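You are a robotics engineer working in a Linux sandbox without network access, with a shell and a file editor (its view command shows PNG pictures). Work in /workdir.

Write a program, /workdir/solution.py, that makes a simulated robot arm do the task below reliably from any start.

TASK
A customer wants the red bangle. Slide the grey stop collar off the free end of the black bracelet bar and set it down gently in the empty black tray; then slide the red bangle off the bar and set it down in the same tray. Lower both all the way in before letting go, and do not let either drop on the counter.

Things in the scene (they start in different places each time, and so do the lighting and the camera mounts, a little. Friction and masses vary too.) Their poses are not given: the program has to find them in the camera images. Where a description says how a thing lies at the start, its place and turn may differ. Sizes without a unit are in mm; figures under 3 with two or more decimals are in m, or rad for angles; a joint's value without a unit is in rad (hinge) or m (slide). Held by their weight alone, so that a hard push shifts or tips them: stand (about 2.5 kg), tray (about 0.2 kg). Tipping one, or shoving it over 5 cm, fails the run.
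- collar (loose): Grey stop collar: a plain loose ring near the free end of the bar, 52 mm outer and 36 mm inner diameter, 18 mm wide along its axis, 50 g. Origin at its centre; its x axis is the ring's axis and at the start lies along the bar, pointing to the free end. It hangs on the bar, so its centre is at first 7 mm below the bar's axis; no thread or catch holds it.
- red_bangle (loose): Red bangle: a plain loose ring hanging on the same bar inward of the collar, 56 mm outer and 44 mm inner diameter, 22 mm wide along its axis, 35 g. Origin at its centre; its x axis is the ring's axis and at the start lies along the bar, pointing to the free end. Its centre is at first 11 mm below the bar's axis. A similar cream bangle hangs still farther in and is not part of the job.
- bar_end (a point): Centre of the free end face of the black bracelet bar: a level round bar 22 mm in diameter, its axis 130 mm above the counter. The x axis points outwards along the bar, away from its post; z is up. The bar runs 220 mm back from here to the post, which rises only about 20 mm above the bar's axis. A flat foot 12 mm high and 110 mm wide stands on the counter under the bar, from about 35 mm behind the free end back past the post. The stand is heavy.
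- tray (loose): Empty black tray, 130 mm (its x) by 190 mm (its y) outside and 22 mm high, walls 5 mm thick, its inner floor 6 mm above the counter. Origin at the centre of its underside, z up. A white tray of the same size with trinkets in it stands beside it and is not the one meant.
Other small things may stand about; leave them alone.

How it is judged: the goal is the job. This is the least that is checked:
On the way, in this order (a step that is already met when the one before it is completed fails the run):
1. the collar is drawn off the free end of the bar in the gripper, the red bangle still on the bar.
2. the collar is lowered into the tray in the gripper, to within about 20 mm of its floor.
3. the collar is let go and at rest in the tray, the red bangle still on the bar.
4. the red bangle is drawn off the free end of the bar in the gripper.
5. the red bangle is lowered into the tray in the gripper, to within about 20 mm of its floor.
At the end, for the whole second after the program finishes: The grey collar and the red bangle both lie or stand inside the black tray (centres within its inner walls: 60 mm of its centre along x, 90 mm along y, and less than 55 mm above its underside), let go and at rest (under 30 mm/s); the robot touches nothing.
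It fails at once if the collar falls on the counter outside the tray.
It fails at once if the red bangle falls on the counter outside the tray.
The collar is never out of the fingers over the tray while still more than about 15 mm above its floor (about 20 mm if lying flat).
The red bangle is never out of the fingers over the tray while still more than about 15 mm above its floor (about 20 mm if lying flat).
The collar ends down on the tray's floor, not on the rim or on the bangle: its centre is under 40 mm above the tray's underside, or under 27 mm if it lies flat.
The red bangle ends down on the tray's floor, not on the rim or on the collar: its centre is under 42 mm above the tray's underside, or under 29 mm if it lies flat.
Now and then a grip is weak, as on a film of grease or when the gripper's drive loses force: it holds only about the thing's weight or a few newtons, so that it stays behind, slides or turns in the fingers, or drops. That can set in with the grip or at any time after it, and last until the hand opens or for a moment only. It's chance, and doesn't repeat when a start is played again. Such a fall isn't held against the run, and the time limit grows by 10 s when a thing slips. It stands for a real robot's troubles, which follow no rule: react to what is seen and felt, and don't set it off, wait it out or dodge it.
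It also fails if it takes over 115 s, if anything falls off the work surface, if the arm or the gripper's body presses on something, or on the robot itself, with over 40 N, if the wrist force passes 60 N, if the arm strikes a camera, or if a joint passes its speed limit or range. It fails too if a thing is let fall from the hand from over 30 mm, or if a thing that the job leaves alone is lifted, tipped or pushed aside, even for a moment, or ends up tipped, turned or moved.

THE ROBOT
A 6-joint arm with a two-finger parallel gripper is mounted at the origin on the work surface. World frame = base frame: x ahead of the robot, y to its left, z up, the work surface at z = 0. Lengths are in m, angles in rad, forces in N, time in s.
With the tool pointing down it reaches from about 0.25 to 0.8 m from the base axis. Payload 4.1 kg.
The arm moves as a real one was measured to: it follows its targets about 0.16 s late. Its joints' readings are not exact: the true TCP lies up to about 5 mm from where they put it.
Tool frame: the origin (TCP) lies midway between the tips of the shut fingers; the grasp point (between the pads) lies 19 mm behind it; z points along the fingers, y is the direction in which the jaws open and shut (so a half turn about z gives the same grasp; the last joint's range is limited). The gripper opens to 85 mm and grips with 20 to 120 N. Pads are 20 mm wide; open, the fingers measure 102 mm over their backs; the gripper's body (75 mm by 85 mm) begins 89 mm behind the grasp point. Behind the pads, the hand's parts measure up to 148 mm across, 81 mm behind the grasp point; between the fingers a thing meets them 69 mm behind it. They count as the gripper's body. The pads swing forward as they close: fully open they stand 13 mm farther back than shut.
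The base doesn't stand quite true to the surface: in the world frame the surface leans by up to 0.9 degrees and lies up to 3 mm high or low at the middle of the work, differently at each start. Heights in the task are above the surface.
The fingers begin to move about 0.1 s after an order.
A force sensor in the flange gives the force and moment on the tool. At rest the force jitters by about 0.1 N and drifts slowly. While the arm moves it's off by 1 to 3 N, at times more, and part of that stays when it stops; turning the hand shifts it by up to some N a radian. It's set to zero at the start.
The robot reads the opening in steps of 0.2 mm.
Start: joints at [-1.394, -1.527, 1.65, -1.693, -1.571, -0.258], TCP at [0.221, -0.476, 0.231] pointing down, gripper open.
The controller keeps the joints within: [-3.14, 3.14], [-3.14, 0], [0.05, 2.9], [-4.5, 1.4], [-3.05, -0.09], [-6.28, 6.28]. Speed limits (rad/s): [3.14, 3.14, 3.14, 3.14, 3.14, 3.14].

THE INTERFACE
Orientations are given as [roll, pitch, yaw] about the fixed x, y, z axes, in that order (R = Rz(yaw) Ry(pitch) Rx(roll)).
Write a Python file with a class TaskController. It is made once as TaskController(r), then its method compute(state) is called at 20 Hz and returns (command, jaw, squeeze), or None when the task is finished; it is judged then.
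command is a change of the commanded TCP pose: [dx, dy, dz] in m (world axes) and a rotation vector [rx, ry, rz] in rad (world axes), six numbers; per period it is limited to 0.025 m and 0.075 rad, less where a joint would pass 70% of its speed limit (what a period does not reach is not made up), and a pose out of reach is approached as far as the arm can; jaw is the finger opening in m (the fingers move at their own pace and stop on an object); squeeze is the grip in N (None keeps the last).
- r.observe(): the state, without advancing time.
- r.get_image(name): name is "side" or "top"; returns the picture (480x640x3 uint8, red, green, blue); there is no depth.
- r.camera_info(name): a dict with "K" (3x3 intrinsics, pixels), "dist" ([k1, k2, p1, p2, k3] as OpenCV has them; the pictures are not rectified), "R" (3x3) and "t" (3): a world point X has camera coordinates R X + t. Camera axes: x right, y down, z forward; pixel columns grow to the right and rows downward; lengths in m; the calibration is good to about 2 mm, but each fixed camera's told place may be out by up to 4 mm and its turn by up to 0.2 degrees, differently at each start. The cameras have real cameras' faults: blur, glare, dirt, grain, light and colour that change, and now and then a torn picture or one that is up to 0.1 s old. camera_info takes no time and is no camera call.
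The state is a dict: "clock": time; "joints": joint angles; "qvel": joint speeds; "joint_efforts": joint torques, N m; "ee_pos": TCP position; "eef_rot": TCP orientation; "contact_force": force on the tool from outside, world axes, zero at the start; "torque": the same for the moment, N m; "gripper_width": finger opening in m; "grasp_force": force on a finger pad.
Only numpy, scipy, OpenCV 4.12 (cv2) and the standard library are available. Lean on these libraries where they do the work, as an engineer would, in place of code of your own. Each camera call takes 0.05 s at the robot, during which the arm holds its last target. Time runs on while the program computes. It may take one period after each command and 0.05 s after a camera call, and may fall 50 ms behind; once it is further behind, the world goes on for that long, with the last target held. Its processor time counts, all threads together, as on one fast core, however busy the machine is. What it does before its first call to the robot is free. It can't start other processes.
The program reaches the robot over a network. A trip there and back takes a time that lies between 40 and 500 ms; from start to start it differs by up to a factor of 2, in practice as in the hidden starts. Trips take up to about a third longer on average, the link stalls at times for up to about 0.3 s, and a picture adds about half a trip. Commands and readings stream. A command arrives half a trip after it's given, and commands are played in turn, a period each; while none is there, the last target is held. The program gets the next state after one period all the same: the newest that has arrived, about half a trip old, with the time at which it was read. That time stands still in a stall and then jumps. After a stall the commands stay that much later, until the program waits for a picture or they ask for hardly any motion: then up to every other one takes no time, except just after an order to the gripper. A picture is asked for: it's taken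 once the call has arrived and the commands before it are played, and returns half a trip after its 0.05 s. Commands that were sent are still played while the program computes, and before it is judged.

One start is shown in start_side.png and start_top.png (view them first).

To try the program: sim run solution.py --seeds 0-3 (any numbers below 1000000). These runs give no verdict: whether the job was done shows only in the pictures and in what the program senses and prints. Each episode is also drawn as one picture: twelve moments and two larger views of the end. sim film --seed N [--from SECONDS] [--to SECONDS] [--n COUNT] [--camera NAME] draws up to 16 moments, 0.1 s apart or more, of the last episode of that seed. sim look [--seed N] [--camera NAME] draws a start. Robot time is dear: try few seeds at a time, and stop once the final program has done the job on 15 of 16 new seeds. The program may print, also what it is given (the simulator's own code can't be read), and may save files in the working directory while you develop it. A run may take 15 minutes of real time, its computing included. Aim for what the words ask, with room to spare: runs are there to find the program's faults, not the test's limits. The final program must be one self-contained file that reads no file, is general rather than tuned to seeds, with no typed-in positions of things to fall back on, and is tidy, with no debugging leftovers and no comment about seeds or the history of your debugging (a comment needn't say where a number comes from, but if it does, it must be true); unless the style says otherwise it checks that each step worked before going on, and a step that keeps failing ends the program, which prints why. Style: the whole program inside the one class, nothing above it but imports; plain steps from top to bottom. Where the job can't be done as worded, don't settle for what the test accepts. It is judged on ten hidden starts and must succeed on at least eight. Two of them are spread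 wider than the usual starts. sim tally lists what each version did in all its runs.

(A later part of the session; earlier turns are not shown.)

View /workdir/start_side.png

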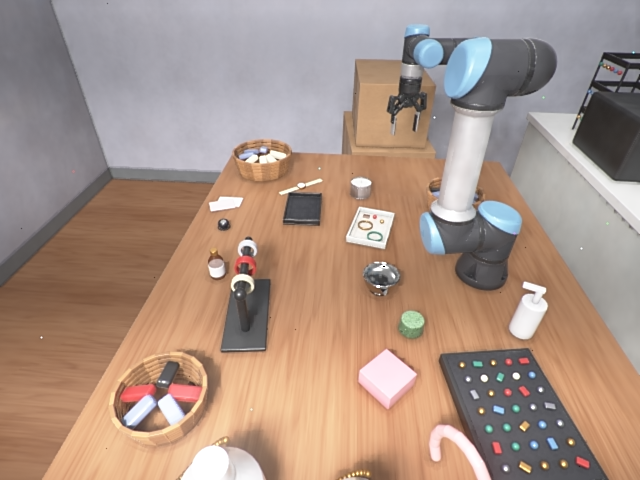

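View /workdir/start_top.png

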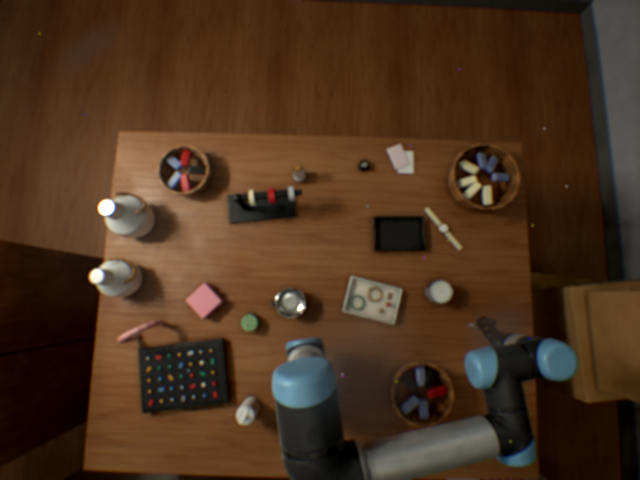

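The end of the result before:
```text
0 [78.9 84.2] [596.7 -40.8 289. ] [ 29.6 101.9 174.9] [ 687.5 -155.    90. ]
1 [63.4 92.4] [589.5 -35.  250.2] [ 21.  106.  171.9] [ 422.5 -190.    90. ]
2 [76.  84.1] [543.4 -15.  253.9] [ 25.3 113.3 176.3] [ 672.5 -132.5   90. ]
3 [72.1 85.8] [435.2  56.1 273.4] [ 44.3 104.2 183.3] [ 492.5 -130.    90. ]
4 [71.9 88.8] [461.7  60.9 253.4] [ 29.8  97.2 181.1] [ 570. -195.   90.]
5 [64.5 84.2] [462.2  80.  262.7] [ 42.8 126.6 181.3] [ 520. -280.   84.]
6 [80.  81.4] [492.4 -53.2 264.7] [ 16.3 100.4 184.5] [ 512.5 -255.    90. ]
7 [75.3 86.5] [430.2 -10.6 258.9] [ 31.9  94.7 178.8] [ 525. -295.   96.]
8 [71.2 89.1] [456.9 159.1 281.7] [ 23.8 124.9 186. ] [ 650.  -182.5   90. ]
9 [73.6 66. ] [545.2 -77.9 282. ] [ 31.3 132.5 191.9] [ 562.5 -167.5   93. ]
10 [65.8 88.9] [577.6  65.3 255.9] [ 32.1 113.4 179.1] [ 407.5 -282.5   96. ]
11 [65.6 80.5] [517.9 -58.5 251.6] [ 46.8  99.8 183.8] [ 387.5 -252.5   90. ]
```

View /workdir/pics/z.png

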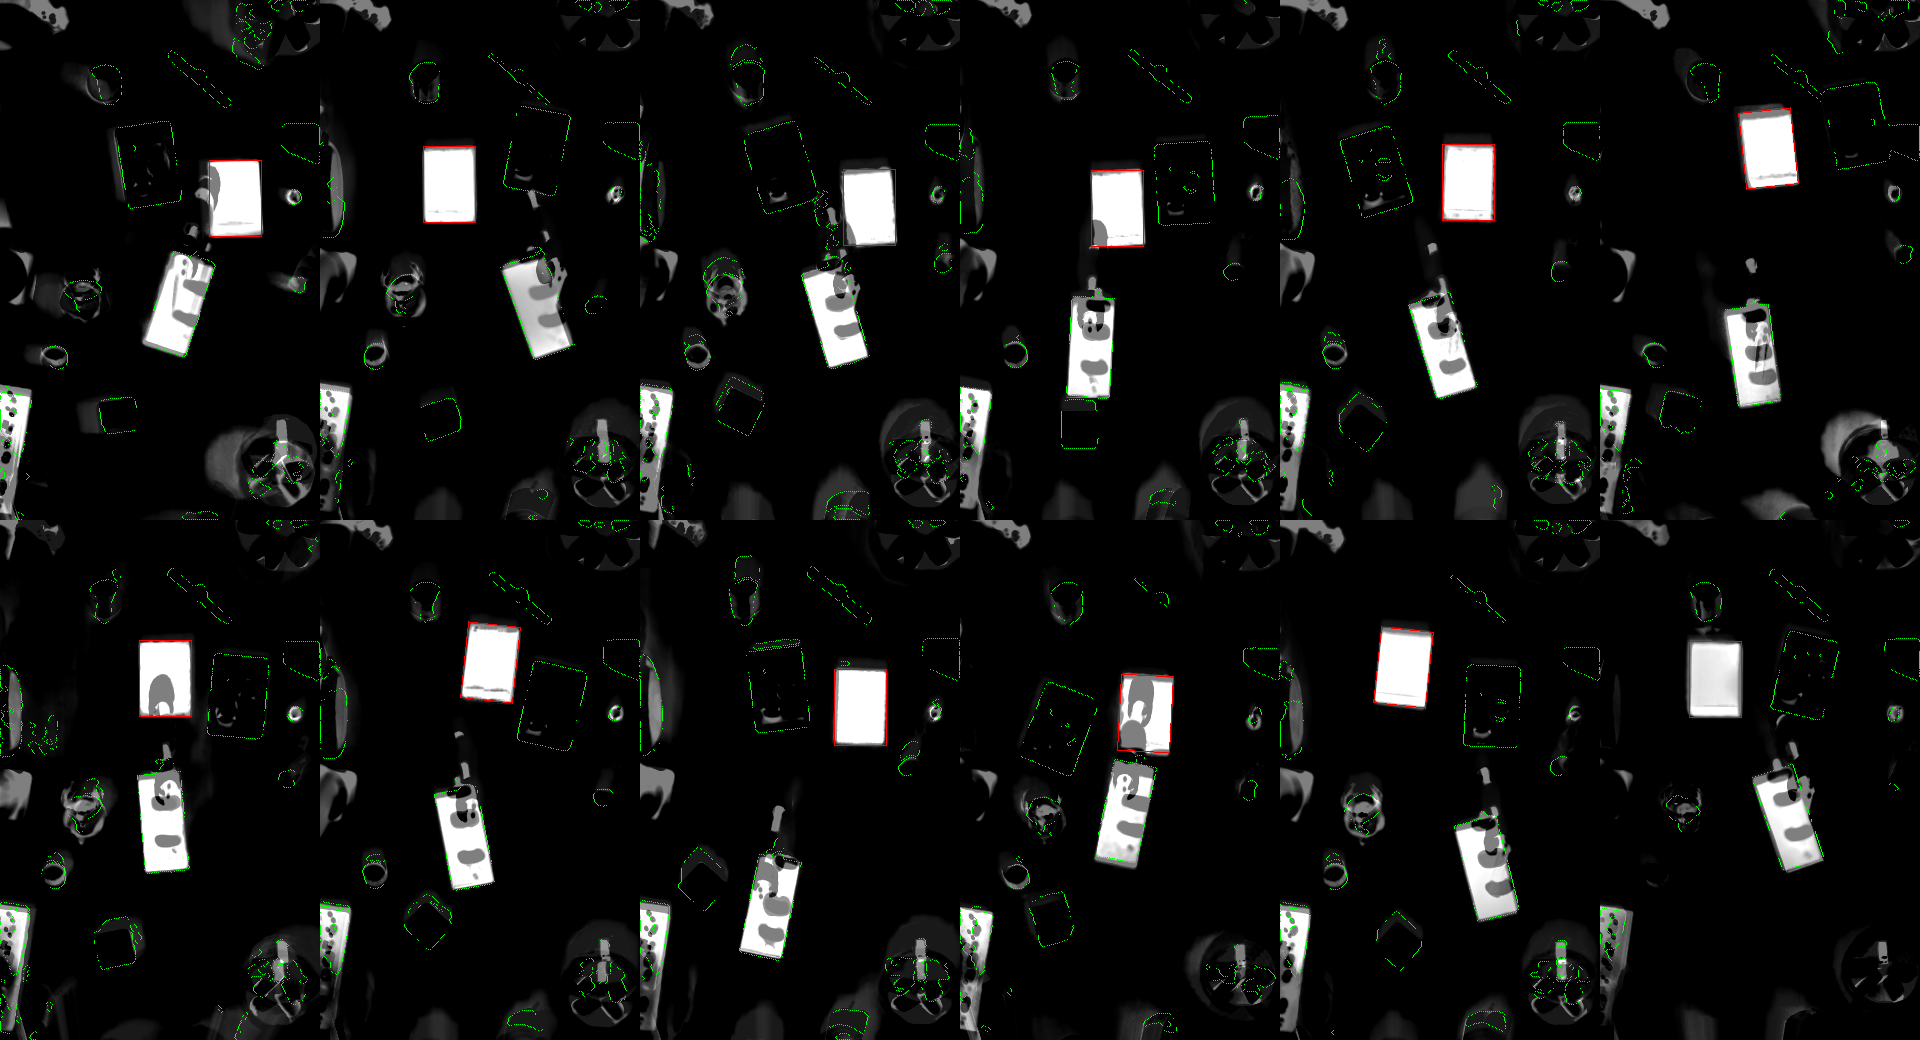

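```bash
cd /workdir; python3 - <<'E'
s=open('solution.py').read()
s=s.replace('''            inside, around = distance < 0, (distance > 0) & (distance < 0.02)
''','''            inside = np.clip(0.5 - distance / self.PLAN_CELL, 0, 1)
            around = np.clip(0.5 - (distance - 0.02) / self.PLAN_CELL, 0, 1) - inside
''')
open('solution.py','w').write(s)
E
python3 t6.py | cut -c1-12,60-
cat > wrap.txt <<'E'


import pickle, time
Base = TaskController
class TaskController(Base):
    def __init__(s, r):
        super().__init__(r); s.log=[]; s.pics=[]; s.tag=''; s.fn=f'/workdir/data/e_{time.time():.3f}.pkl'; s.peak={}
    def compute(s, st):
        try: out=super().compute(st)
        except Exception:
            import traceback; print(traceback.format_exc()); out=None
        g=s.steps.gi_yieldfrom; tag=g.__name__ if g else 'end'
        if tag!=s.tag:
            if s.tag: print(f"  {st['clock']:.1f} {s.tag} peakF {s.pk:.1f} w {st['gripper_width']*1e3:.1f} g {st['grasp_force']:.0f}")
            s.tag=tag; s.pk=0
        s.pk=max(s.pk,np.linalg.norm(st['contact_force']))
        s.log.append((tag,st,s.tcp(s.pose),s.jaw))
        if out is None: pickle.dump((s.log,s.pics,s.cameras),open(s.fn,'wb'))
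        return s.hook(out) if out else out
    def hook(s,out): return out
    def take_pictures(s,n):
        p=super().take_pictures(n); s.pics.append((s.tag,{k:v.astype('u1') for k,v in p.items()})); return p
    def feel_down(s,e,l,towards):
        r=yield from super().feel_down(e,l,towards); print(f"  feel {r} dz {(s.pose[2]-e)*1e3:.1f} at",np.round(s.pose*(1e3,1e3,1e3,57.3,57.3))); return r
    def find_lying(s,*a,**k):
        r=super().find_lying(*a,**k); print('  lying',a[0],round(float(r[0]),2),np.round(r[1][0]*1e3),np.round(r[1][1],2)); return r
    def find_hanging(s,*a):
        r=super().find_hanging(*a); print('  hanging',np.round(r,3)); return r
    def refine_stand(s,p):
        r=super().refine_stand(p); print('  stand',r,np.round(s.stand*(1e3,1e3,57.3),1),np.round(np.array(list(s.hanging.values()))*1e3),'tray',np.round(s.tray*(1e3,1e3,57.3))); return r
E
cat > go.sh <<'E'
#!/bin/bash
# usage: go.sh "seeds" [extra]
cat solution.py wrap.txt $2 > dev.py
for s in $1; do sim run dev.py --seeds $s | grep -v '^1 run\|printed:'; mv data/e_* data/r$s.pkl; done
E
chmod +x go.sh; ./go.sh "11 144 116"
```

```text
0 [78.8 82.9.5 -155.    87. ]
1 [63.3 89.4.5 -190.    90. ]
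2 [75.8 83.3.5 -132.5   84. ]
3 [71.8 84.6.5 -130.    87. ]
4 [71.8 86.5. -195.   90.]
5 [64.4 84. . -280.   84.]
6 [79.6 78.9.5 -255.    90. ]
7 [75.1 86.3. -295.   96.]
8 [71.1 87.5.  -182.5   93. ]
9 [73.4 65.6.5 -167.5   93. ]
10 [65.6 88.7.5 -282.5   96. ]
11 [65.5 78.7.5 -252.5   90. ]
seed 11: ran (50.45 s, 2.08 s of it while the program computed)
  peaks (forces smoothed over 0.04 s; joint_speed as a share of its limit): {'wrist_N': 18.89, 'joint_speed': 0.49}
      stand True [511.5 -75.9 251.7] [ 65. 118. 200.] tray [ 385. -252.   90.]
      10.2 grip_on_bar peakF 5.2 w 50.6 g 30
      12.1 draw_off peakF 4.9 w 50.6 g 31
      feel True dz 0.0 at [ 385. -298.   32.  -90.    0.]
      21.6 set_down peakF 18.3 w 67.5 g 0
      lying collar 0.84 [ 383. -295.   32.] [0. 1. 0.]
      stand True [515.2 -64.3 251.1] [106. 190.] tray [ 385. -252.   90.]
    collar: in the tray
      24.0 withdraw peakF 3.1 w 68.6 g 0
      31.6 grip_on_bar peakF 12.3 w 54.8 g 32
      34.2 draw_off peakF 3.2 w 54.8 g 32
      feel True dz -0.5 at [ 385. -228.   34.  -90.    0.]
      43.9 set_down peakF 19.6 w 71.7 g 0
      lying bangle 0.92 [ 381. -223.   34.] [0. 1. 0.]
    bangle: in the tray
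      lying collar 0.78 [ 383. -296.   32.] [0. 1. 0.]
    Done
      46.5 withdraw peakF 4.0 w 72.8 g 0
seed 11 drawn, picture: /workdir/pics/film_14_11.png
seed 144: ran (46.11 s, 1.94 s of it while the program computed)
  peaks (forces smoothed over 0.04 s; joint_speed as a share of its limit): {'wrist_N': 12.94, 'joint_speed': 0.5}
      stand True [ 474.5 -147.   254.1] [ 37. 111. 186.] tray [ 530. -250.   96.]
      8.9 grip_on_bar peakF 10.1 w 50.6 g 30
      10.3 draw_off peakF 6.0 w 50.6 g 31
      feel True dz -1.1 at [ 535. -295.   31.  -84.    0.]
      19.1 set_down peakF 13.0 w 68.2 g 0
      lying collar 0.9 [ 531. -292.   32.] [0. 1. 0.]
      stand True [ 471.9 -149.1  253.4] [114. 189.] tray [ 530. -250.   96.]
    collar: in the tray
      21.9 withdraw peakF 3.1 w 68.6 g 0
      28.5 grip_on_bar peakF 7.3 w 54.8 g 32
      31.3 draw_off peakF 4.2 w 54.8 g 32
      feel True dz -1.1 at [ 527. -225.   33.  -84.    0.]
      39.9 set_down peakF 12.9 w 72.8 g 0
      lying bangle 0.82 [ 525. -234.   30.] [ 0.38 -0.32  0.87]
    bangle: in the tray
      lying collar 0.83 [ 532. -295.   32.] [0. 1. 0.]
    Done
      42.8 withdraw peakF 4.3 w 72.8 g 0
seed 144 drawn, picture: /workdir/pics/film_15_144.png
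seed 116: ran (52.22 s, 1.88 s of it while the program computed)
  peaks (forces smoothed over 0.04 s; joint_speed as a share of its limit): {'wrist_N': 15.06, 'joint_speed': 0.5}
      stand True [512.6  -9.8 289.1] [ 30. 116. 171.] tray [ 465. -280.   84.]
      10.5 grip_on_bar peakF 4.9 w 50.8 g 31
      11.8 draw_off peakF 4.3 w 50.6 g 31
      feel True dz -1.1 at [ 460. -325.   31.  -96.    0.]
      22.3 set_down peakF 14.8 w 68.6 g 0
      lying collar 0.95 [ 456. -325.   32.] [0.17 0.98 0.  ]
      stand True [510.8  -9.5 288.6] [115. 170.] tray [ 465. -280.   84.]
    collar: in the tray
      24.8 withdraw peakF 4.4 w 68.6 g 0
      32.4 grip_on_bar peakF 7.9 w 54.6 g 31
      35.2 draw_off peakF 2.9 w 54.6 g 32
      feel True dz -0.9 at [ 468. -255.   33.  -96.    0.]
      45.5 set_down peakF 15.7 w 72.6 g 0
      lying bangle 0.94 [ 460. -255.   34.] [0.17 0.98 0.  ]
    bangle: in the tray
      lying collar 0.85 [ 456. -325.   32.] [0.17 0.98 0.  ]
    Done
      48.1 withdraw peakF 4.0 w 72.6 g 0
seed 116 drawn, picture: /workdir/pics/film_16_116.png
```

View /workdir/pics/film_15_144.png

```bash
cd /workdir; python3 show.py data/r144.pkl 2 set_down | tail -50; python3 show.py data/r11.pkl 2 grip_on_bar draw_off | awk '$0~/ 2[89]\.| 3[0-2]\./' | tail -45 ; python3 - <<'E'
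import pickle,cv2,numpy as np
T=[]
for f in(144,11):
  for t,p in pickle.load(open(f'data/r{f}.pkl','rb'))[1][:3]:
    T.append(cv2.resize(np.vstack([p['side'][190:350,230:390],p['top'][170:330,260:420]])[...,::-1],None,fx=2,fy=2,interpolation=cv2.INTER_CUBIC))
cv2.imwrite('pics/z.png',np.hstack(T))
E
```

View /workdir/pics/z.png

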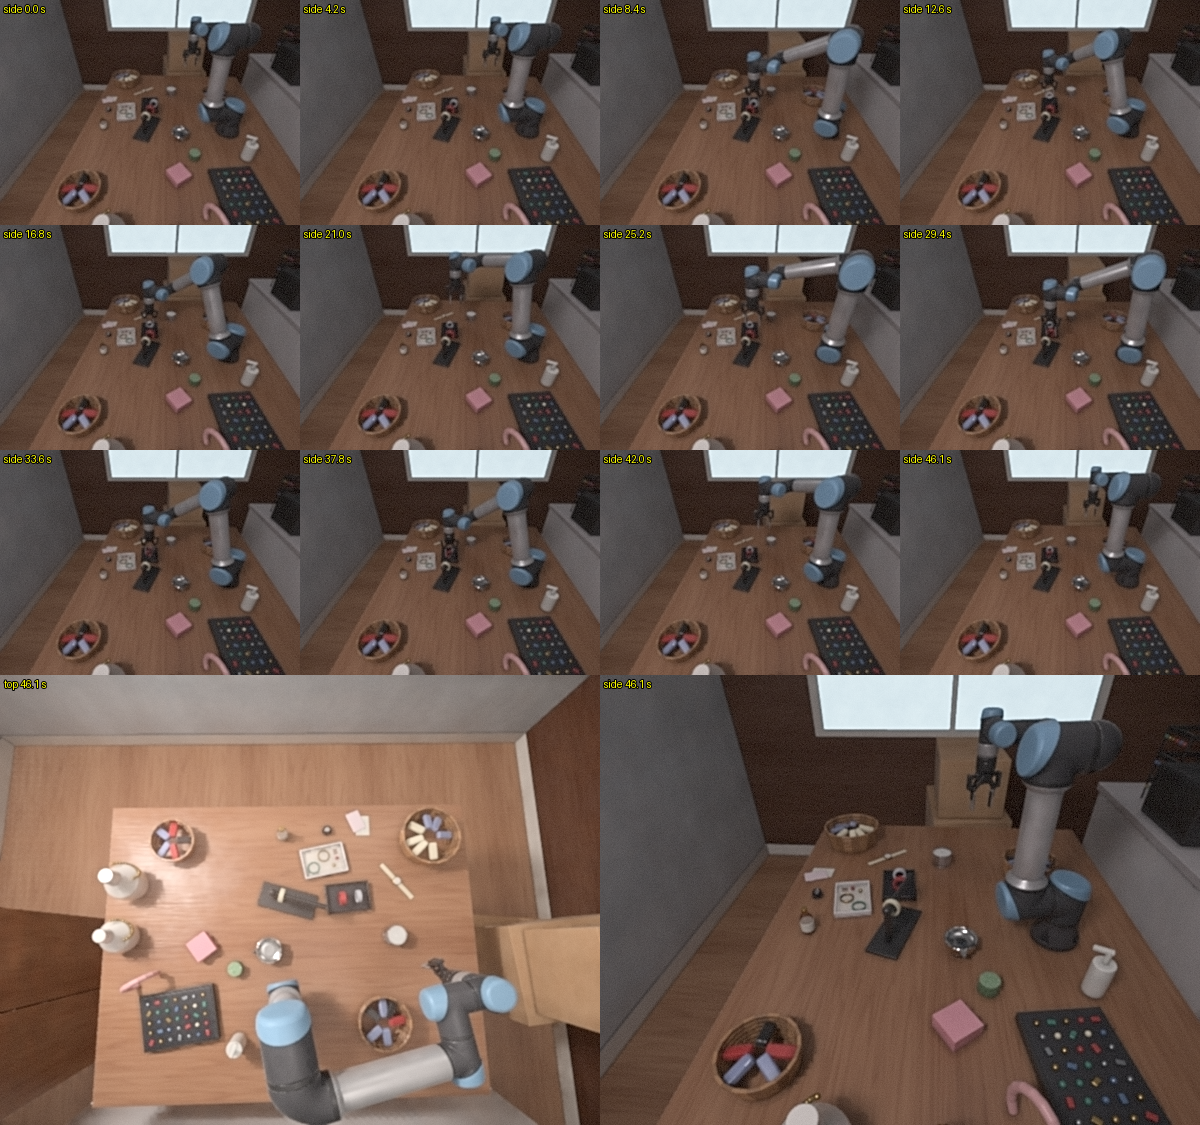

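```text
set_down 34.91 [ 527.4 -225.1   27. ] [-0.  0.  3.] [ 0.7 -1.5  0.1] [-0.3 -0.2 -0.1] 38 54.8 31.7
set_down 35.02 [ 527.4 -225.1   26.5] [-0.   0.   2.9] [ 0.9 -1.5 -0.4] [-0.3 -0.3 -0.1] 38 54.8 31.7
set_down 35.11 [ 527.4 -225.1   26.1] [-0.   0.   2.9] [ 1.  -1.4  0.3] [-0.3 -0.2 -0.1] 38 54.8 31.7
set_down 35.20 [ 527.4 -225.1   25.6] [-0.   0.   2.8] [ 1.1 -1.6  0.3] [-0.2 -0.4 -0.3] 38 54.8 31.7
set_down 35.33 [ 527.4 -225.1   24.8] [-0.   0.   2.7] [ 1.  -1.6  0.5] [-0.2 -0.4 -0.2] 38 54.8 31.7
set_down 35.44 [ 527.4 -225.1   24.3] [-0.   0.   2.6] [ 0.8 -1.4  0.2] [-0.3 -0.4 -0.2] 38 54.8 31.7
set_down 35.55 [ 527.4 -225.1   23.9] [-0.   0.   2.6] [ 1.2 -1.5  0.1] [-0.2 -0.4 -0.1] 38 54.8 31.7
set_down 35.63 [ 527.4 -225.1   23.7] [-0.   0.   2.5] [ 1.2 -1.2 -0. ] [-0.2 -0.4 -0.2] 38 54.8 31.7
set_down 35.73 [ 527.4 -225.1   23.3] [-0.   0.   2.5] [ 1.4 -1.6  0.1] [-0.1 -0.4 -0.3] 38 54.8 31.7
set_down 35.77 [ 527.4 -225.1   23. ] [-0.   0.   2.5] [ 1.1 -1.4  0.2] [-0.3 -0.4 -0.2] 38 54.8 31.7
set_down 35.87 [ 527.4 -225.1   22.5] [-0.   0.   2.4] [ 1.4 -1.1  0.1] [-0.3 -0.4 -0.3] 38 54.8 31.7
set_down 36.02 [ 527.4 -225.1   21.8] [-0.   0.   2.3] [ 1.1 -1.3 -0.5] [-0.3 -0.3 -0.2] 38 54.8 31.7
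set_down 36.12 [ 527.4 -225.1   21.4] [-0.   0.   2.2] [ 0.9 -1.3 -0.1] [-0.3 -0.4 -0.2] 38 54.8 31.7
set_down 36.20 [ 527.4 -225.1   21.1] [-0.   0.   2.2] [ 1.2 -1.5  0. ] [-0.2 -0.4 -0.3] 38 54.8 31.7
set_down 36.30 [ 527.4 -225.1   20.9] [-0.   0.   2.2] [ 0.8 -1.4  0.1] [-0.2 -0.4 -0.2] 38 54.8 31.7
set_down 36.44 [ 527.4 -225.1   20.2] [-0.   0.   2.1] [ 1.  -1.6 -0.2] [-0.4 -0.4 -0.2] 38 54.8 31.7
set_down 36.52 [ 527.4 -225.1   19.9] [-0.  0.  2.] [ 1.  -1.5 -0. ] [-0.2 -0.4 -0.2] 38 54.8 31.7
set_down 36.60 [ 527.4 -225.1   19.6] [-0.  0.  2.] [ 1.6 -1.2 -0.1] [-0.3 -0.4 -0.2] 38 54.8 31.7
set_down 36.73 [ 527.4 -225.1   19.2] [-0.   0.   1.9] [ 1.1 -1.2 -0. ] [-0.2 -0.4 -0.2] 38 54.8 31.7
set_down 36.83 [ 527.4 -225.1   18.8] [-0.   0.   1.9] [ 1.1 -1.1  0.1] [-0.1 -0.4 -0.1] 38 54.8 31.7
set_down 36.93 [ 527.4 -225.1   18.4] [-0.   0.   1.8] [ 0.9 -1.2 -0.1] [-0.1 -0.4 -0.2] 38 54.8 31.7
set_down 37.04 [ 527.4 -225.1   18.1] [-0.   0.   1.8] [ 0.9 -1.   0. ] [-0.1 -0.4 -0.3] 38 54.8 31.7
set_down 37.15 [ 527.4 -225.1   17.7] [-0.   0.   1.7] [ 1.3 -1.   0.2] [-0.1 -0.4 -0.4] 38 54.8 31.7
set_down 37.24 [ 527.4 -225.1   17.5] [-0.   0.   1.7] [ 1.3 -0.9  0.1] [-0.2 -0.3 -0.3] 38 54.8 31.7
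set_down 37.35 [ 527.4 -225.1   17.2] [-0.   0.   1.7] [ 1.2 -1.   0.1] [-0.1 -0.5 -0.2] 38 54.8 31.7
set_down 37.42 [ 527.4 -225.1   16.9] [-0.   0.   1.6] [ 1.  -1.3 -0.1] [-0.2 -0.4 -0.3] 38 54.8 31.7
set_down 37.49 [ 527.4 -225.1   16.7] [-0.   0.   1.6] [ 1.5 -1.1  0. ] [-0.1 -0.4 -0.3] 38 54.8 31.7
set_down 37.58 [ 527.4 -225.1   16.4] [-0.   0.   1.6] [ 1.1 -1.  -0.1] [-0.  -0.3 -0.1] 38 54.8 31.7
set_down 37.74 [ 527.4 -225.1   15.9] [-0.   0.   1.5] [ 1.2 -1.4 -0.1] [-0.2 -0.4 -0.1] 38 54.8 31.7
set_down 37.85 [ 527.4 -225.1   15.6] [-0.   0.   1.4] [ 1.1 -1.3  0.3] [-0.  -0.4 -0.1] 38 54.8 31.7
set_down 37.93 [ 527.4 -225.1   15.4] [-0.   0.   1.4] [ 1.2 -1.  -0.3] [-0.1 -0.3 -0.3] 38 54.8 31.7
set_down 38.05 [ 527.4 -225.1   15.2] [-0.   0.   1.4] [ 0.9 -1.2  0.4] [-0.1 -0.3 -0.2] 38 54.8 31.7
set_down 38.14 [ 527.4 -225.1   14.8] [-0.   0.   1.3] [ 1.1 -1.4  0.4] [-0.1 -0.2 -0.2] 38 54.8 31.7
set_down 38.24 [ 527.4 -225.1   14.5] [-0.   0.   1.3] [ 1.1 -1.4  0.1] [-0.  -0.3 -0.2] 38 54.8 31.7
set_down 38.31 [ 527.4 -225.1   14.4] [-0.   0.   1.3] [ 1.  -1.4  0.4] [-0.1 -0.3 -0.1] 38 54.8 31.7
set_down 38.42 [ 527.4 -225.1   14.1] [-0.   0.   1.2] [ 0.9 -1.4  0.3] [-0.2 -0.3 -0.2] 38 54.8 31.7
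set_down 38.54 [ 527.4 -225.1   13.8] [-0.   0.   1.2] [ 1.1 -1.7 -0. ] [-0.2 -0.4 -0.3] 38 54.8 31.7
set_down 38.63 [ 527.4 -225.1   13.6] [-0.   0.   1.2] [ 1.3 -1.1  0.1] [-0.3 -0.4 -0.3] 38 54.8 31.7
set_down 38.74 [ 527.4 -225.1   13.3] [-0.   0.   1.2] [ 0.9 -1.4  0.3] [-0.1 -0.2 -0.3] 38 54.8 31.7
set_down 38.84 [ 527.4 -225.1   13.2] [ 0.  -0.   1.2] [ 0.1 -1.3  2.8] [ 0.6  1.1 -0.2] 38 54.8 31.9
set_down 38.95 [ 527.4 -225.1   13.2] [ 0.1 -0.1  1.1] [ 0.1 -1.2  4.4] [ 1.   2.3 -0.2] 38 54.8 32.1
set_down 39.05 [ 527.4 -225.1   13.2] [ 0.2 -0.2  1.1] [-0.4 -0.7  6.5] [ 1.7  4.  -0.1] 38 54.8 32.3
set_down 39.12 [ 527.4 -225.1   13.2] [ 0.2 -0.2  1. ] [-1.  -0.7  8.5] [2.3 5.2 0.1] 38 54.8 32.4
set_down 39.23 [ 527.4 -225.1   13.6] [ 0.3 -0.3  0.5] [-1.7 -0.4 11.4] [ 3.1  7.2 -0. ] 38 54.8 32.7
set_down 39.34 [ 527.4 -225.1   13.9] [ 0.4 -0.4  0.1] [-1.8 -0.3 12.5] [ 3.6  7.7 -0. ] 38 54.8 32.8
set_down 39.42 [ 527.4 -225.1   13.9] [ 0.4 -0.4  0.1] [-1.9 -0.4 12.6] [ 3.5  7.4 -0. ] 73 54.8 32.8
set_down 39.50 [ 527.4 -225.1   13.9] [ 0.4 -0.4  0.1] [-2.1 -0.2 12.7] [ 3.6  7.7 -0.1] 73 54.8 32.8
set_down 39.63 [ 527.4 -225.1   13.9] [ 0.4 -0.4  0.2] [-1.4 -0.4 10.7] [ 2.9  5.8 -0. ] 73 54.8 32.6
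set_down 39.72 [ 527.4 -225.1   13.9] [ 0.4 -0.3  0.3] [ 0.1 -1.   6.6] [ 1.3  1.3 -0.2] 73 54.8 32.3
set_down 39.80 [ 527.4 -225.1   13.9] [ 0.1 -0.1  0. ] [ 0.6 -1.5 -0.1] [-0.1 -0.1 -0.1] 73 61.9 0.0
grip_on_bar 29.74 [549.7  36.4 100. ] [-0.   0.   0.1] [-2.1  1.   0.5] [-0.1 -0.1 -0.1] 79 85.0 0.0
grip_on_bar 29.85 [549.7  36.4 100. ] [-0.  0.  0.] [-2.   1.   0.5] [ 0.  -0.2 -0.2] 73 85.0 0.0
grip_on_bar 29.93 [549.7  36.4 100. ] [0. 0. 0.] [-1.8  0.6  0.5] [ 0.  -0.3 -0.2] 67 85.0 0.0
grip_on_bar 30.02 [549.7  36.4 100. ] [-0.  0. -0.] [-2.4  1.2  0.6] [-0.  -0.2 -0.3] 61 85.0 0.0
grip_on_bar 30.16 [549.7  36.4 100. ] [-0.  0. -0.] [-1.9  0.9  0.5] [-0.  -0.2 -0.2] 55 85.0 0.0
grip_on_bar 30.26 [549.7  36.4 100. ] [-0.  0.  0.] [-1.9  1.1  0.7] [ 0.  -0.2 -0.2] 38 82.6 0.0
grip_on_bar 30.34 [549.7  36.4 100. ] [-0.  0. -0.] [-1.9  0.9  0.3] [-0.  -0.1 -0.1] 38 77.7 0.0
grip_on_bar 30.43 [549.7  36.4 100. ] [-0.  0. -0.] [-2.1  0.8  0.6] [ 0.1 -0.1 -0.2] 38 73.3 0.0
grip_on_bar 30.56 [549.7  36.4 100. ] [-0.  0. -0.] [-1.8  1.   0.8] [ 0.  -0.1 -0.3] 38 64.6 0.0
grip_on_bar 30.65 [549.7  36.4 100. ] [ 0.  0. -0.] [-1.8  1.   0.8] [-0.1 -0.4 -0.1] 38 58.8 0.0
grip_on_bar 30.75 [549.7  36.4 100. ] [ 0.3 -0.   0.5] [-1.8  0.9  5.5] [-0.6 -1.  -0.2] 38 54.8 30.6
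grip_on_bar 30.87 [549.7  36.4 100. ] [ 0.4 -0.1  0.5] [-1.9  1.   5.7] [-0.1 -1.2 -0.2] 38 54.8 30.7
grip_on_bar 30.92 [549.7  36.4 100. ] [ 0.4 -0.1  0.5] [-1.6  1.2  5.9] [-0.1 -1.2 -0.3] 38 54.8 30.7
grip_on_bar 31.02 [549.7  36.4 100.2] [ 0.4 -0.1  0.2] [-1.6  1.4  5.7] [-0.1 -1.2 -0.2] 38 54.8 30.7
grip_on_bar 31.17 [549.7  36.4 101.8] [ 0.3 -0.1 -1.3] [-1.6  1.4  5.5] [-0.1 -1.3 -0.2] 38 54.8 30.7
grip_on_bar 31.27 [549.7  36.4 104.3] [ 0.3 -0.  -3.8] [-1.5  1.2  5.9] [ 0.  -1.1 -0.1] 38 54.8 30.7
grip_on_bar 31.31 [549.8  36.4 107. ] [ 0.3 -0.  -6.5] [-1.7  1.   5.6] [-0.1 -1.1 -0.2] 38 54.8 30.7
grip_on_bar 31.41 [549.8  36.4 109.1] [ 0.2 -0.  -8.6] [-1.6  1.1  5.8] [-0.1 -1.2 -0.2] 38 54.8 30.7
grip_on_bar 31.57 [549.8  36.4 110. ] [-0.1  0.  -9.3] [-1.9  1.4  0.1] [-0.  -0.1 -0.2] 38 54.8 31.7
draw_off 31.66 [549.5  35.5 110. ] [ 0.1  0.9 -8.2] [-1.8  1.4 -0.3] [ 0.1 -0.2 -0.1] 38 54.8 31.7
draw_off 31.73 [548.9  33.5 110. ] [ 0.8  2.9 -6.9] [-1.5  1.3  0.3] [ 0.1 -0.1 -0.2] 38 54.8 31.7
draw_off 31.82 [547.8  30.4 110. ] [ 1.9  6.  -4.7] [-1.6  1.   0. ] [ 0.  -0.2 -0.2] 38 54.8 31.7
draw_off 31.90 [546.3  26.2 110. ] [ 3.4 10.2 -3. ] [-1.9  0.9 -0.1] [ 0.  -0.2 -0.2] 38 54.8 31.7
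draw_off 32.04 [544.5  20.8 110. ] [ 5.3 15.6 -0.7] [-1.8  1.2 -0.1] [ 0.1 -0.1 -0.3] 38 54.8 31.7
draw_off 32.15 [542.5  15.1 110. ] [ 7.1 20.9 -0.2] [-1.7  1.   0. ] [ 0.2 -0.3 -0.1] 38 54.8 31.7
draw_off 32.25 [540.6   9.4 110. ] [ 8.7 25.4 -0.1] [-1.8  1.  -0.5] [ 0.1 -0.2 -0.2] 38 54.8 31.7
draw_off 32.33 [538.7   3.7 110. ] [10.  29.4 -0.1] [-1.5  0.9 -0.4] [ 0.3 -0.3 -0.3] 38 54.8 31.7
draw_off 32.42 [536.7  -1.9 110. ] [11.  32.3 -0. ] [-2.2  1.2  0. ] [ 0.2 -0.3 -0.1] 38 54.8 31.7
draw_off 32.51 [534.8  -7.6 110. ] [11.7 34.2 -0. ] [-2.   1.9 -0.7] [ 0.3 -0.2 -0.2] 38 54.8 31.7
draw_off 32.65 [532.8 -13.3 110. ] [11.2 32.6 -0. ] [-1.4  1.  -0.2] [ 0.1 -0.2 -0.2] 38 54.8 31.7
draw_off 32.75 [530.9 -19.  110. ] [11.2 32.7 -0. ] [-2.   1.6 -0.2] [ 0.1 -0.2 -0.2] 38 54.8 31.7
draw_off 32.84 [529.  -24.6 110. ] [11.4 33.3 -0. ] [-1.6  1.1 -0.4] [-0.4 -0.1 -0.2] 38 54.8 31.7
draw_off 32.94 [527.  -30.3 110. ] [11.7 34.1 -0. ] [-1.5  1.8  0.1] [ 0.1 -0.2 -0.2] 38 54.8 31.7
draw_off 33.06 [525.1 -36.  110. ] [11.5 33.6 -0. ] [-2.3  0.8 -0.1] [ 0.  -0.2 -0.2] 38 54.8 31.7
draw_off 33.16 [523.1 -41.7 110. ] [11.5 33.7 -0. ] [-1.6  1.8  0.1] [ 0.1 -0.2 -0.4] 38 54.8 31.7
draw_off 33.27 [521.2 -47.4 110. ] [11.4 33.3 -0. ] [-1.8  1.2 -0.2] [-0.  -0.2 -0.3] 38 54.8 31.7
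draw_off 33.37 [519.2 -53.  110. ] [11.4 33.3 -0. ] [-1.5  1.7  0.1] [-0.1 -0.2 -0.2] 38 54.8 31.7
draw_off 33.42 [517.3 -58.7 110. ] [12.4 36.1 -0. ] [-1.3  1.7 -0.4] [-0.  -0.2 -0.2] 38 54.8 31.7
draw_off 33.52 [515.4 -64.4 110. ] [12.4 36.1 -0. ] [-1.3  1.5 -0.3] [-0.  -0.2 -0.2] 38 54.8 31.7
draw_off 33.66 [513.4 -70.1 110. ] [11.5 33.7 -0. ] [-1.8  1.2 -0.4] [ 0.1 -0.2 -0.2] 38 54.8 31.7
draw_off 33.73 [511.5 -75.7 110. ] [12.1 35.4 -0. ] [-2.3  1.7 -0.5] [-0.3 -0.  -0.2] 38 54.8 31.7
draw_off 33.85 [509.5 -81.4 110. ] [12.1 35.3 -0. ] [-1.6  1.1  0.6] [ 0.  -0.2 -0.2] 38 54.8 31.7
draw_off 33.96 [507.6 -87.1 110. ] [12.  35.1 -0. ] [-2.   1.7  0.1] [ 0.  -0.2 -0.2] 38 54.8 31.7
draw_off 34.06 [505.7 -92.8 110. ] [12.  35.1 -0. ] [-2.3  0.6 -0.5] [ 0.1 -0.1 -0.2] 38 54.8 31.7
draw_off 34.17 [503.7 -98.4 110. ] [11.9 34.7 -0. ] [-2.   1.2 -0.5] [-0.1 -0.2 -0.2] 38 54.8 31.7
```

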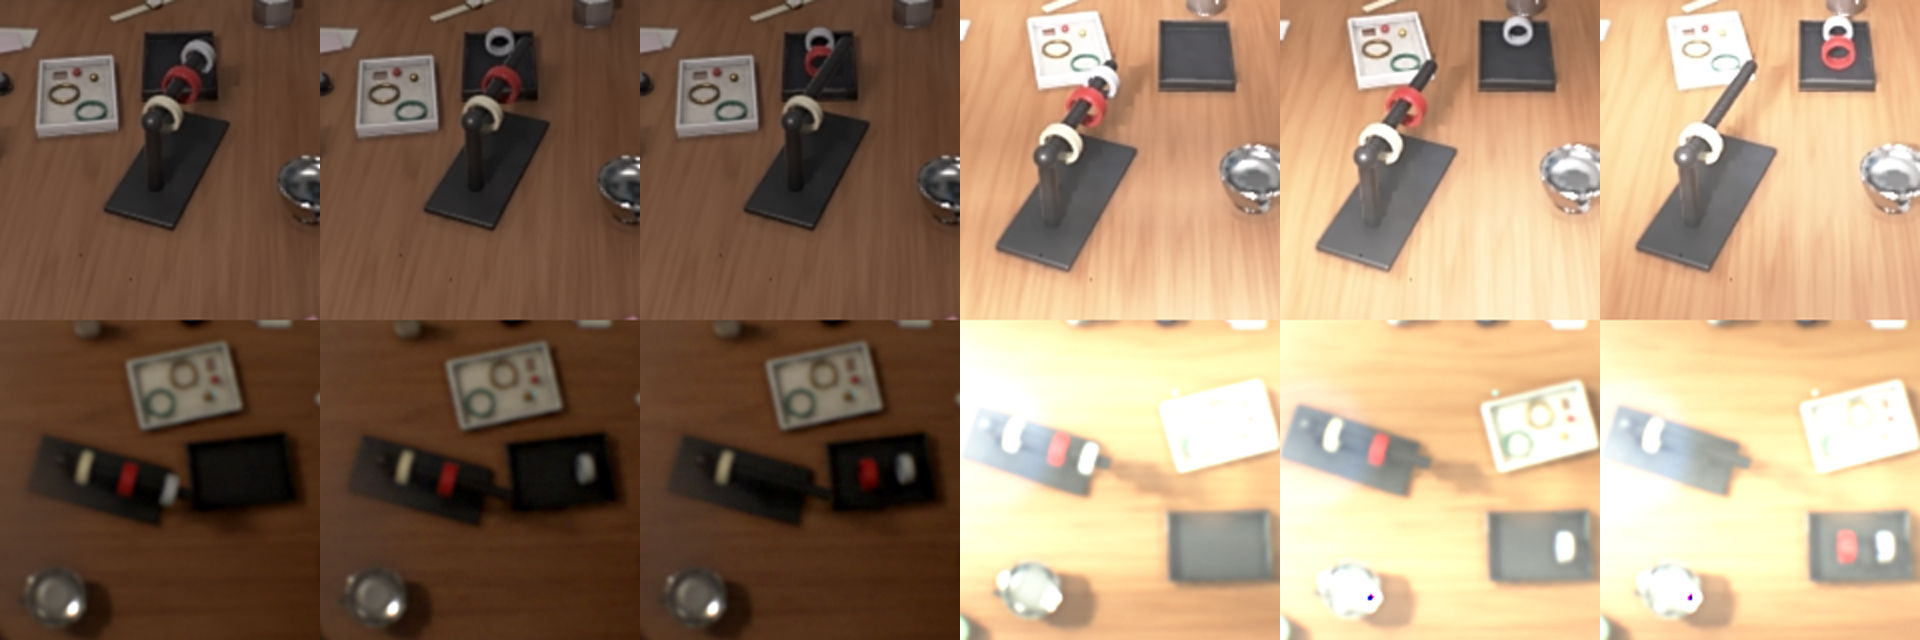

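```bash
cd /workdir; python3 show.py data/r11.pkl 1 grip_on_bar | awk '{print}' | sed -n '175,215p' | cut -c1-110 | head -0; python3 - <<'E'
import pickle,numpy as np
for f in(11,144):
  for t,st,p,j in pickle.load(open(f'data/r{f}.pkl','rb'))[0]:
    if t=='grip_on_bar' and np.linalg.norm(st['contact_force'])>7: print(f,round(st['clock'],2),st['contact_force'].round(1),(st['ee_pos']*1e3).round(),st['gripper_width'])
s=open('solution.py').read()
s=s.replace('''        # Of the two ends, take the outer. Along the bar, the top camera is the better judge.
        stand[:2] += outwards * abs((top[:2] - side[:2]) @ outwards) / 2
''','''        # A shadow can draw one fit's free end astray. The top camera judges the rings' depths best.
        stand[:2] += outwards * np.median([(fit - stand)[:2] @ outwards
                                           for fit in (top[:3], side[:3], self.stand)])
''')
s=s.replace('''                self.clutter = self''','''                self.first_tubes = self.stand_model(np.r_[self.stand, list(self.hanging.values())])[0]
                self.clutter = self''')
s=s.replace('''        in_front = self.stand_model(self.stand)[0]
''','').replace("+ in_front","+ self.first_tubes")
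s=s.replace("np.clip(0.0012 + 0.12 * (height - expected), 0.0012, 0.003)","np.clip(0.0009 + 0.13 * (height - expected), 0.0009, 0.003)")
open('solution.py','w').write(s)
E
cat > drop.txt <<'E'
    n=0; done=0
    def hook(s,out):
        if s.holding and not s.done and s.n==0:
            ring='collar' if 'collar' in s.hanging else 'bangle'
            d=(s.stand[:2]-s.pose[:2])@s.heading(s.stand[2])[:2]
            if ring==RING and d<DEPTH: s.n=1; print('  FORCED DROP')
        if s.n and not s.done:
            s.n+=1
            if s.n>10: s.done=1
            return out[0],0.066,out[2]
        return out
E
(cat drop.txt; echo "RING='collar';DEPTH=-0.012") > d1.txt; ./go.sh 4 d1.txt
```

```text
11 30.7 [-4.1  1.6 11.5] [550.  36. 100.] 0.056166
144 8.22 [ 0.2 -2.3  9.9] [ 485. -111.  104.] 0.051282
144 27.71 [ 0.6 -2.9  6.6] [504. -40. 100.] 0.0555
seed 4: ran (81.33 s, 2.32 s of it while the program computed)
  peaks (forces smoothed over 0.04 s; joint_speed as a share of its limit): {'wrist_N': 15.0, 'joint_speed': 0.53}
      stand True [462.8  64.  253.5] [ 26.  94. 178.] tray [ 570. -195.   90.]
      11.8 grip_on_bar peakF 10.6 w 50.6 g 31
      FORCED DROP
      13.1 draw_off peakF 5.8 w 50.6 g 31
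    collar: it is not between the fingers
      14.1 set_down peakF 5.7 w 34.0 g 0
      lying collar 0.92 [288.  85.  26.] [0.17 0.98 0.  ]
      hanging [0.052 0.063]
      stand True [463.   64.  253.5] [ 94. 178.] tray [ 570. -195.   90.]
      17.0 withdraw peakF 6.3 w 34.0 g 0
      feel False dz 16.1 at [ 288.   85.   26. -100.    0.]
      34.4 pick_up peakF 23.3 w 50.8 g 31
      feel True dz 0.1 at [ 570. -240.   32.  -90.    0.]
      47.4 set_down peakF 11.9 w 68.6 g 0
      lying collar 0.96 [ 566. -238.   32.] [0. 1. 0.]
      stand True [462.9  64.  253.5] [ 94. 178.] tray [ 570. -195.   90.]
    collar: in the tray
      50.6 withdraw peakF 3.9 w 68.8 g 0
      59.0 grip_on_bar peakF 7.9 w 55.1 g 31
      61.5 draw_off peakF 5.9 w 54.8 g 32
      feel True dz 0.5 at [ 570. -170.   34.  -90.    0.]
      73.0 set_down peakF 12.2 w 70.8 g 0
      lying bangle 0.92 [ 565. -168.   34.] [-0.17  0.98  0.  ]
    bangle: in the tray
      lying collar 0.87 [ 567. -239.   32.] [0. 1. 0.]
    Done
      76.3 withdraw peakF 4.2 w 72.8 g 0
seed 4 drawn, picture: /workdir/pics/film_17_4.png
```

View /workdir/pics/film_17_4.png

```bash
cd /workdir; python3 show.py data/r4.pkl 5 pick_up | cut -c1-130; sim film --seed 4 --from 12.6 --to 16 --n 12 --camera side
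```

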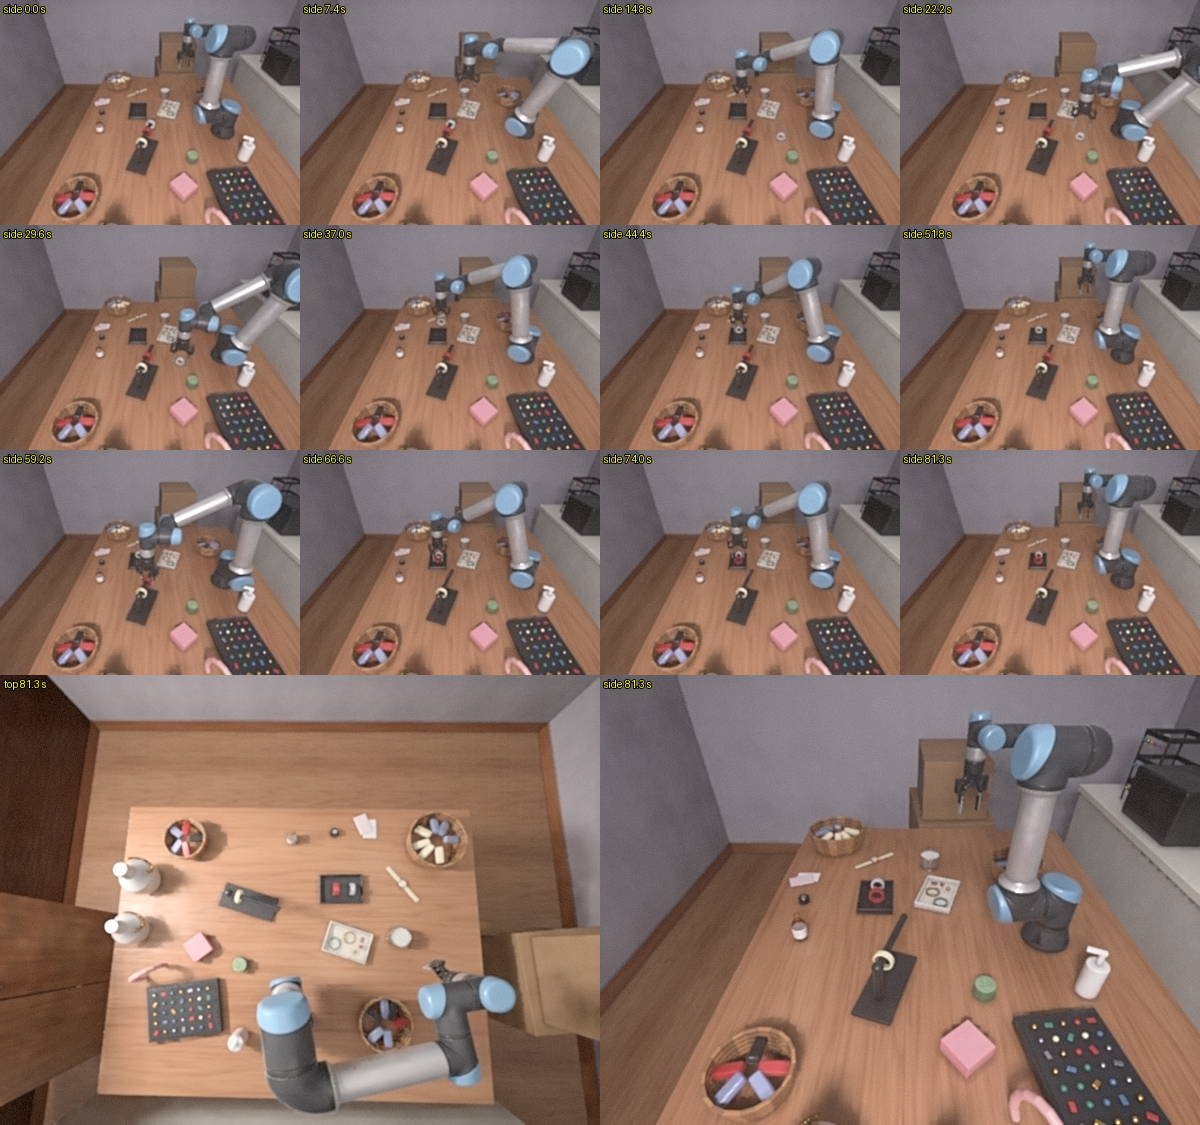

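```text
pick_up  17.04 [ 221.3 -475.1  230.9] [ 7.2  5.5 -0.6] [0.4 0.5 1. ] [-0.8  1.2 -0.1] 74 34.0 0.0
pick_up  19.14 [ 225.4 -440.4  222.6] [ -4.3 -35.8   8.5] [0.7 0.4 0. ] [ 0.1 -0.1 -0.1] 74 34.0 0.0
pick_up  19.38 [ 234.2 -367.4  205.2] [ -13.  -108.7   26. ] [0.8 0.4 0. ] [ 0.2 -0.2 -0. ] 74 34.0 0.0
pick_up  19.66 [ 245.8 -270.3  181.9] [ -23.4 -194.9   46.5] [-0.1 -1.1  0.6] [-1.2  0.1  0. ] 74 61.3 0.0
pick_up  19.93 [ 258.7 -163.2  156.4] [ -29.6 -248.7   59.8] [ 0.8 -0.4  0.3] [-0.8  0.  -0.1] 74 73.9 0.0
pick_up  20.12 [271.  -60.4 131.8] [ -34.3 -290.9   70.2] [-0.1  0.8 -0.2] [0.2 0.1 0. ] 74 73.9 0.0
pick_up  20.35 [281.1  23.9 111.6] [ -34.8 -298.3   72.1] [-0.9  1.   1.3] [ 0.1  0.3 -0.1] 74 73.9 0.0
pick_up  20.61 [287.3  75.6  99.3] [ -27.6 -246.4   59.7] [-0.8  1.3  0.8] [ 0.6  0.1 -0.1] 74 73.9 0.0
pick_up  20.77 [288.5  85.   97. ] [ -20.  -186.6   45.1] [-0.4  1.8  0. ] [ 0.9  0.1 -0.1] 74 73.9 0.0
pick_up  21.18 [288.5  85.   97. ] [ -4.6 -51.   12.3] [-0.8  4.3  0. ] [ 1.8 -0.1 -0.1] 74 73.9 0.0
pick_up  21.43 [288.5  85.   97. ] [-0.7 -7.8  1.9] [-0.3  4.2 -0.1] [ 2.3 -0.  -0.1] 74 73.9 0.0
pick_up  21.67 [288.5  85.   89.4] [-0.1 -0.4  7.7] [-0.8  3.4  0.5] [ 1.3  0.2 -0.1] 74 73.9 0.0
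pick_up  21.90 [288.5  85.   67. ] [ 0. -0. 30.] [-0.5  3.3  0.6] [ 1.1  0.1 -0.1] 74 73.9 0.0
pick_up  22.13 [288.5  85.   44.6] [ 0.1 -0.  51.8] [-1.   3.3  0.8] [ 1.   0.1 -0.2] 74 73.9 0.0
pick_up  22.42 [288.5  85.   37. ] [ 0.2 -0.  46.6] [-0.2  3.6  0.3] [ 1.1  0.1 -0. ] 74 73.9 0.0
pick_up  22.65 [288.5  85.   37. ] [ 0.2 -0.  25.3] [-0.7  3.6  0.2] [ 1.1  0.2 -0.1] 74 73.9 0.0
pick_up  22.88 [288.5  85.   37. ] [-0.1  0.   7.7] [-0.3  2.4 -0. ] [ 1.  0. -0.] 74 73.9 0.0
pick_up  23.13 [288.5  85.   37. ] [-0.1  0.   0.6] [-0.7  3.3  0.6] [ 1.2  0.1 -0.1] 74 73.9 0.0
pick_up  23.35 [288.5  85.   36.6] [-0.  -0.   0.5] [-0.7  3.2  0.8] [ 1.   0.2 -0.1] 74 73.9 0.0
pick_up  23.54 [288.5  85.   34.6] [0.  0.  2.4] [-0.9  2.9  0.7] [ 1.2  0.1 -0.1] 74 73.9 0.0
pick_up  23.92 [288.5  85.   34. ] [0. 0. 3.] [-0.8  3.1  0.8] [ 1.1  0.2 -0.1] 74 73.9 0.0
pick_up  24.16 [288.5  85.   33.1] [0. 0. 3.] [-0.4  2.9  0.7] [ 1.   0.2 -0.1] 74 73.9 0.0
pick_up  24.41 [288.5  85.   31.9] [0. 0. 3.] [-0.7  3.2  0.7] [ 1.3  0.2 -0.2] 74 73.9 0.0
pick_up  24.65 [288.5  85.   31. ] [0. 0. 3.] [-0.6  3.5  0.5] [ 1.2  0.1 -0. ] 74 73.9 0.0
pick_up  24.83 [288.5  85.   30.2] [-0.  0.  3.] [-0.6  3.2  0.3] [ 1.1  0.2 -0.1] 74 73.9 0.0
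pick_up  25.02 [288.5  85.   29.5] [-0.  0.  3.] [-0.5  3.2  0.3] [ 1.2  0.2 -0.1] 74 73.9 0.0
pick_up  25.38 [288.5  85.   28.2] [0. 0. 3.] [-0.8  3.1  0.4] [ 1.1  0.2 -0. ] 74 73.9 0.0
pick_up  25.63 [288.5  85.   27.3] [-0.  0.  3.] [-0.6  3.2  0.3] [ 1.2  0.1 -0. ] 74 73.9 0.0
pick_up  25.90 [288.5  85.   26.4] [0. 0. 3.] [-0.4  3.1  0.6] [ 1.1 -0.  -0.1] 74 73.9 0.0
pick_up  26.17 [288.5  85.   25.1] [-0.  0.  3.] [-0.3  3.6  0.6] [ 1.2  0.1 -0.2] 74 73.9 0.0
pick_up  26.38 [288.5  85.   24.3] [0. 0. 3.] [-0.7  3.5 -0.1] [ 1.1  0.1 -0.2] 74 73.9 0.0
pick_up  26.65 [288.5  85.   23.3] [-0.  0.  3.] [-0.5  3.4  0.3] [ 1.3  0.1 -0.1] 74 73.9 0.0
pick_up  26.92 [288.5  85.   22. ] [-0. -0.  3.] [-0.9  3.6  0.3] [ 1.4  0.2 -0.1] 74 73.9 0.0
pick_up  27.16 [288.5  85.   21.2] [0. 0. 3.] [-0.7  3.9  0.6] [ 1.3  0.1 -0.1] 74 73.9 0.0
pick_up  27.38 [288.5  85.   20.5] [0. 0. 3.] [-0.7  3.7  0.6] [ 1.3  0.2 -0.1] 74 73.9 0.0
pick_up  27.67 [288.5  85.   19.3] [-0.  0.  3.] [-0.7  3.6  0.5] [ 1.1  0.1 -0.1] 74 73.9 0.0
pick_up  27.88 [288.5  85.   18.5] [0. 0. 3.] [-0.6  3.3  0.7] [ 1.2  0.1 -0.2] 74 73.9 0.0
pick_up  28.18 [288.5  85.   17.5] [0. 0. 3.] [-1.1  3.2  0.6] [1.1 0.3 0. ] 74 73.9 0.0
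pick_up  28.38 [288.5  85.   16.6] [-0.  0.  3.] [-0.6  2.9  0.2] [ 1.1  0.1 -0.1] 74 73.9 0.0
pick_up  28.53 [288.5  85.   16. ] [-0.  0.  3.] [-0.6  3.   0.3] [ 1.   0.1 -0.1] 74 73.9 0.0
pick_up  28.92 [288.5  85.   14.5] [0. 0. 3.] [-0.8  3.2  0.5] [ 0.9  0.2 -0.1] 74 73.9 0.0
pick_up  29.13 [288.5  85.   13.6] [-0.  0.  3.] [-0.8  3.4  0.4] [ 1.2  0.  -0.1] 74 73.9 0.0
pick_up  29.41 [288.5  85.   12.6] [-0.  0.  3.] [-0.6  3.1  0.3] [ 1.2  0.1 -0.1] 74 73.9 0.0
pick_up  29.67 [288.5  85.   11.3] [0. 0. 3.] [-0.8  3.   0.1] [ 1.   0.2 -0.1] 74 73.9 0.0
pick_up  29.84 [288.5  85.   10.7] [-0.  0.  3.] [-0.9  2.8  0.1] [ 1.2  0.1 -0. ] 74 73.9 0.0
pick_up  30.17 [288.5  85.    9.2] [-0.  0.  3.] [-0.8  3.1  0.1] [ 1.1  0.2 -0. ] 74 73.9 0.0
pick_up  30.41 [288.5  85.    8.2] [-0. -0.  3.] [-0.6  3.6 -0.5] [ 1.1  0.1 -0.2] 74 73.9 0.0
pick_up  30.64 [288.5  85.    7.5] [0. 0. 3.] [-0.6  3.9 -0.2] [ 1.3  0.1 -0.1] 74 73.9 0.0
pick_up  30.86 [288.5  85.    7. ] [-0.  -0.   2.2] [-0.6  3.8  0.1] [ 1.2  0.1 -0.1] 74 73.9 0.0
pick_up  31.12 [288.5  85.    7. ] [-0.   0.   1.2] [-0.7  3.4  0. ] [ 1.1  0.2 -0.2] 74 73.9 0.0
pick_up  31.41 [288.5  85.    7. ] [-0.   0.   0.3] [-0.8  3.3  0.1] [ 1.1  0.3 -0.2] 74 73.9 0.0
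pick_up  31.65 [288.5  85.    7. ] [-0. -0.  0.] [-0.7  3.4  0.1] [ 1.1  0.2 -0.1] 69 73.9 0.0
pick_up  31.93 [288.5  85.    7. ] [-0.  0.  0.] [-1.   3.  -0.1] [ 1.1  0.2 -0.1] 57 73.9 0.0
pick_up  32.17 [288.5  85.    7. ] [-0.  0.  0.] [-0.9  3.2 -0.1] [ 1.1  0.2 -0.1] 34 73.9 0.0
pick_up  32.38 [288.5  85.    7. ] [-0.  0.  0.] [-0.9  3.  -0.3] [ 1.1  0.1 -0.1] 34 65.7 0.0
pick_up  32.67 [288.5  85.    7. ] [ 0. -0.  0.] [-1.5  3.4  2.8] [ 1.5  2.8 -0.1] 34 52.8 2.9
pick_up  32.92 [288.5  85.    7. ] [ 0.4 -0.1  0.4] [-4.6  3.8 13.7] [ 2.9 11.5 -0.1] 34 51.1 28.7
pick_up  33.12 [288.5  85.   10.4] [ 0.4 -0.1 -3. ] [-4.6  3.6 13.8] [ 2.8 11.7 -0. ] 34 51.1 28.7
pick_up  33.38 [288.5  85.   19.8] [  0.4  -0.1 -12.4] [-4.7  3.7 13.6] [ 2.9 11.6 -0.1] 34 51.1 28.7
pick_up  33.61 [288.5  85.   48.3] [  0.4  -0.1 -40.9] [-4.2  3.8 12.3] [ 2.7 10.  -0.1] 34 51.1 28.9
pick_up  33.84 [288.5  85.   83.7] [ -0.    0.  -73.6] [-0.3  3.5 -0.7] [ 1.   0.1 -0.1] 34 50.8 31.2
pick_up  34.10 [288.5  85.  112.2] [ -0.1   0.  -90.7] [-0.3  3.3 -2.4] [ 1.1 -0.  -0.1] 34 50.8 31.3
picture: /workdir/pics/part_0_4.png
```

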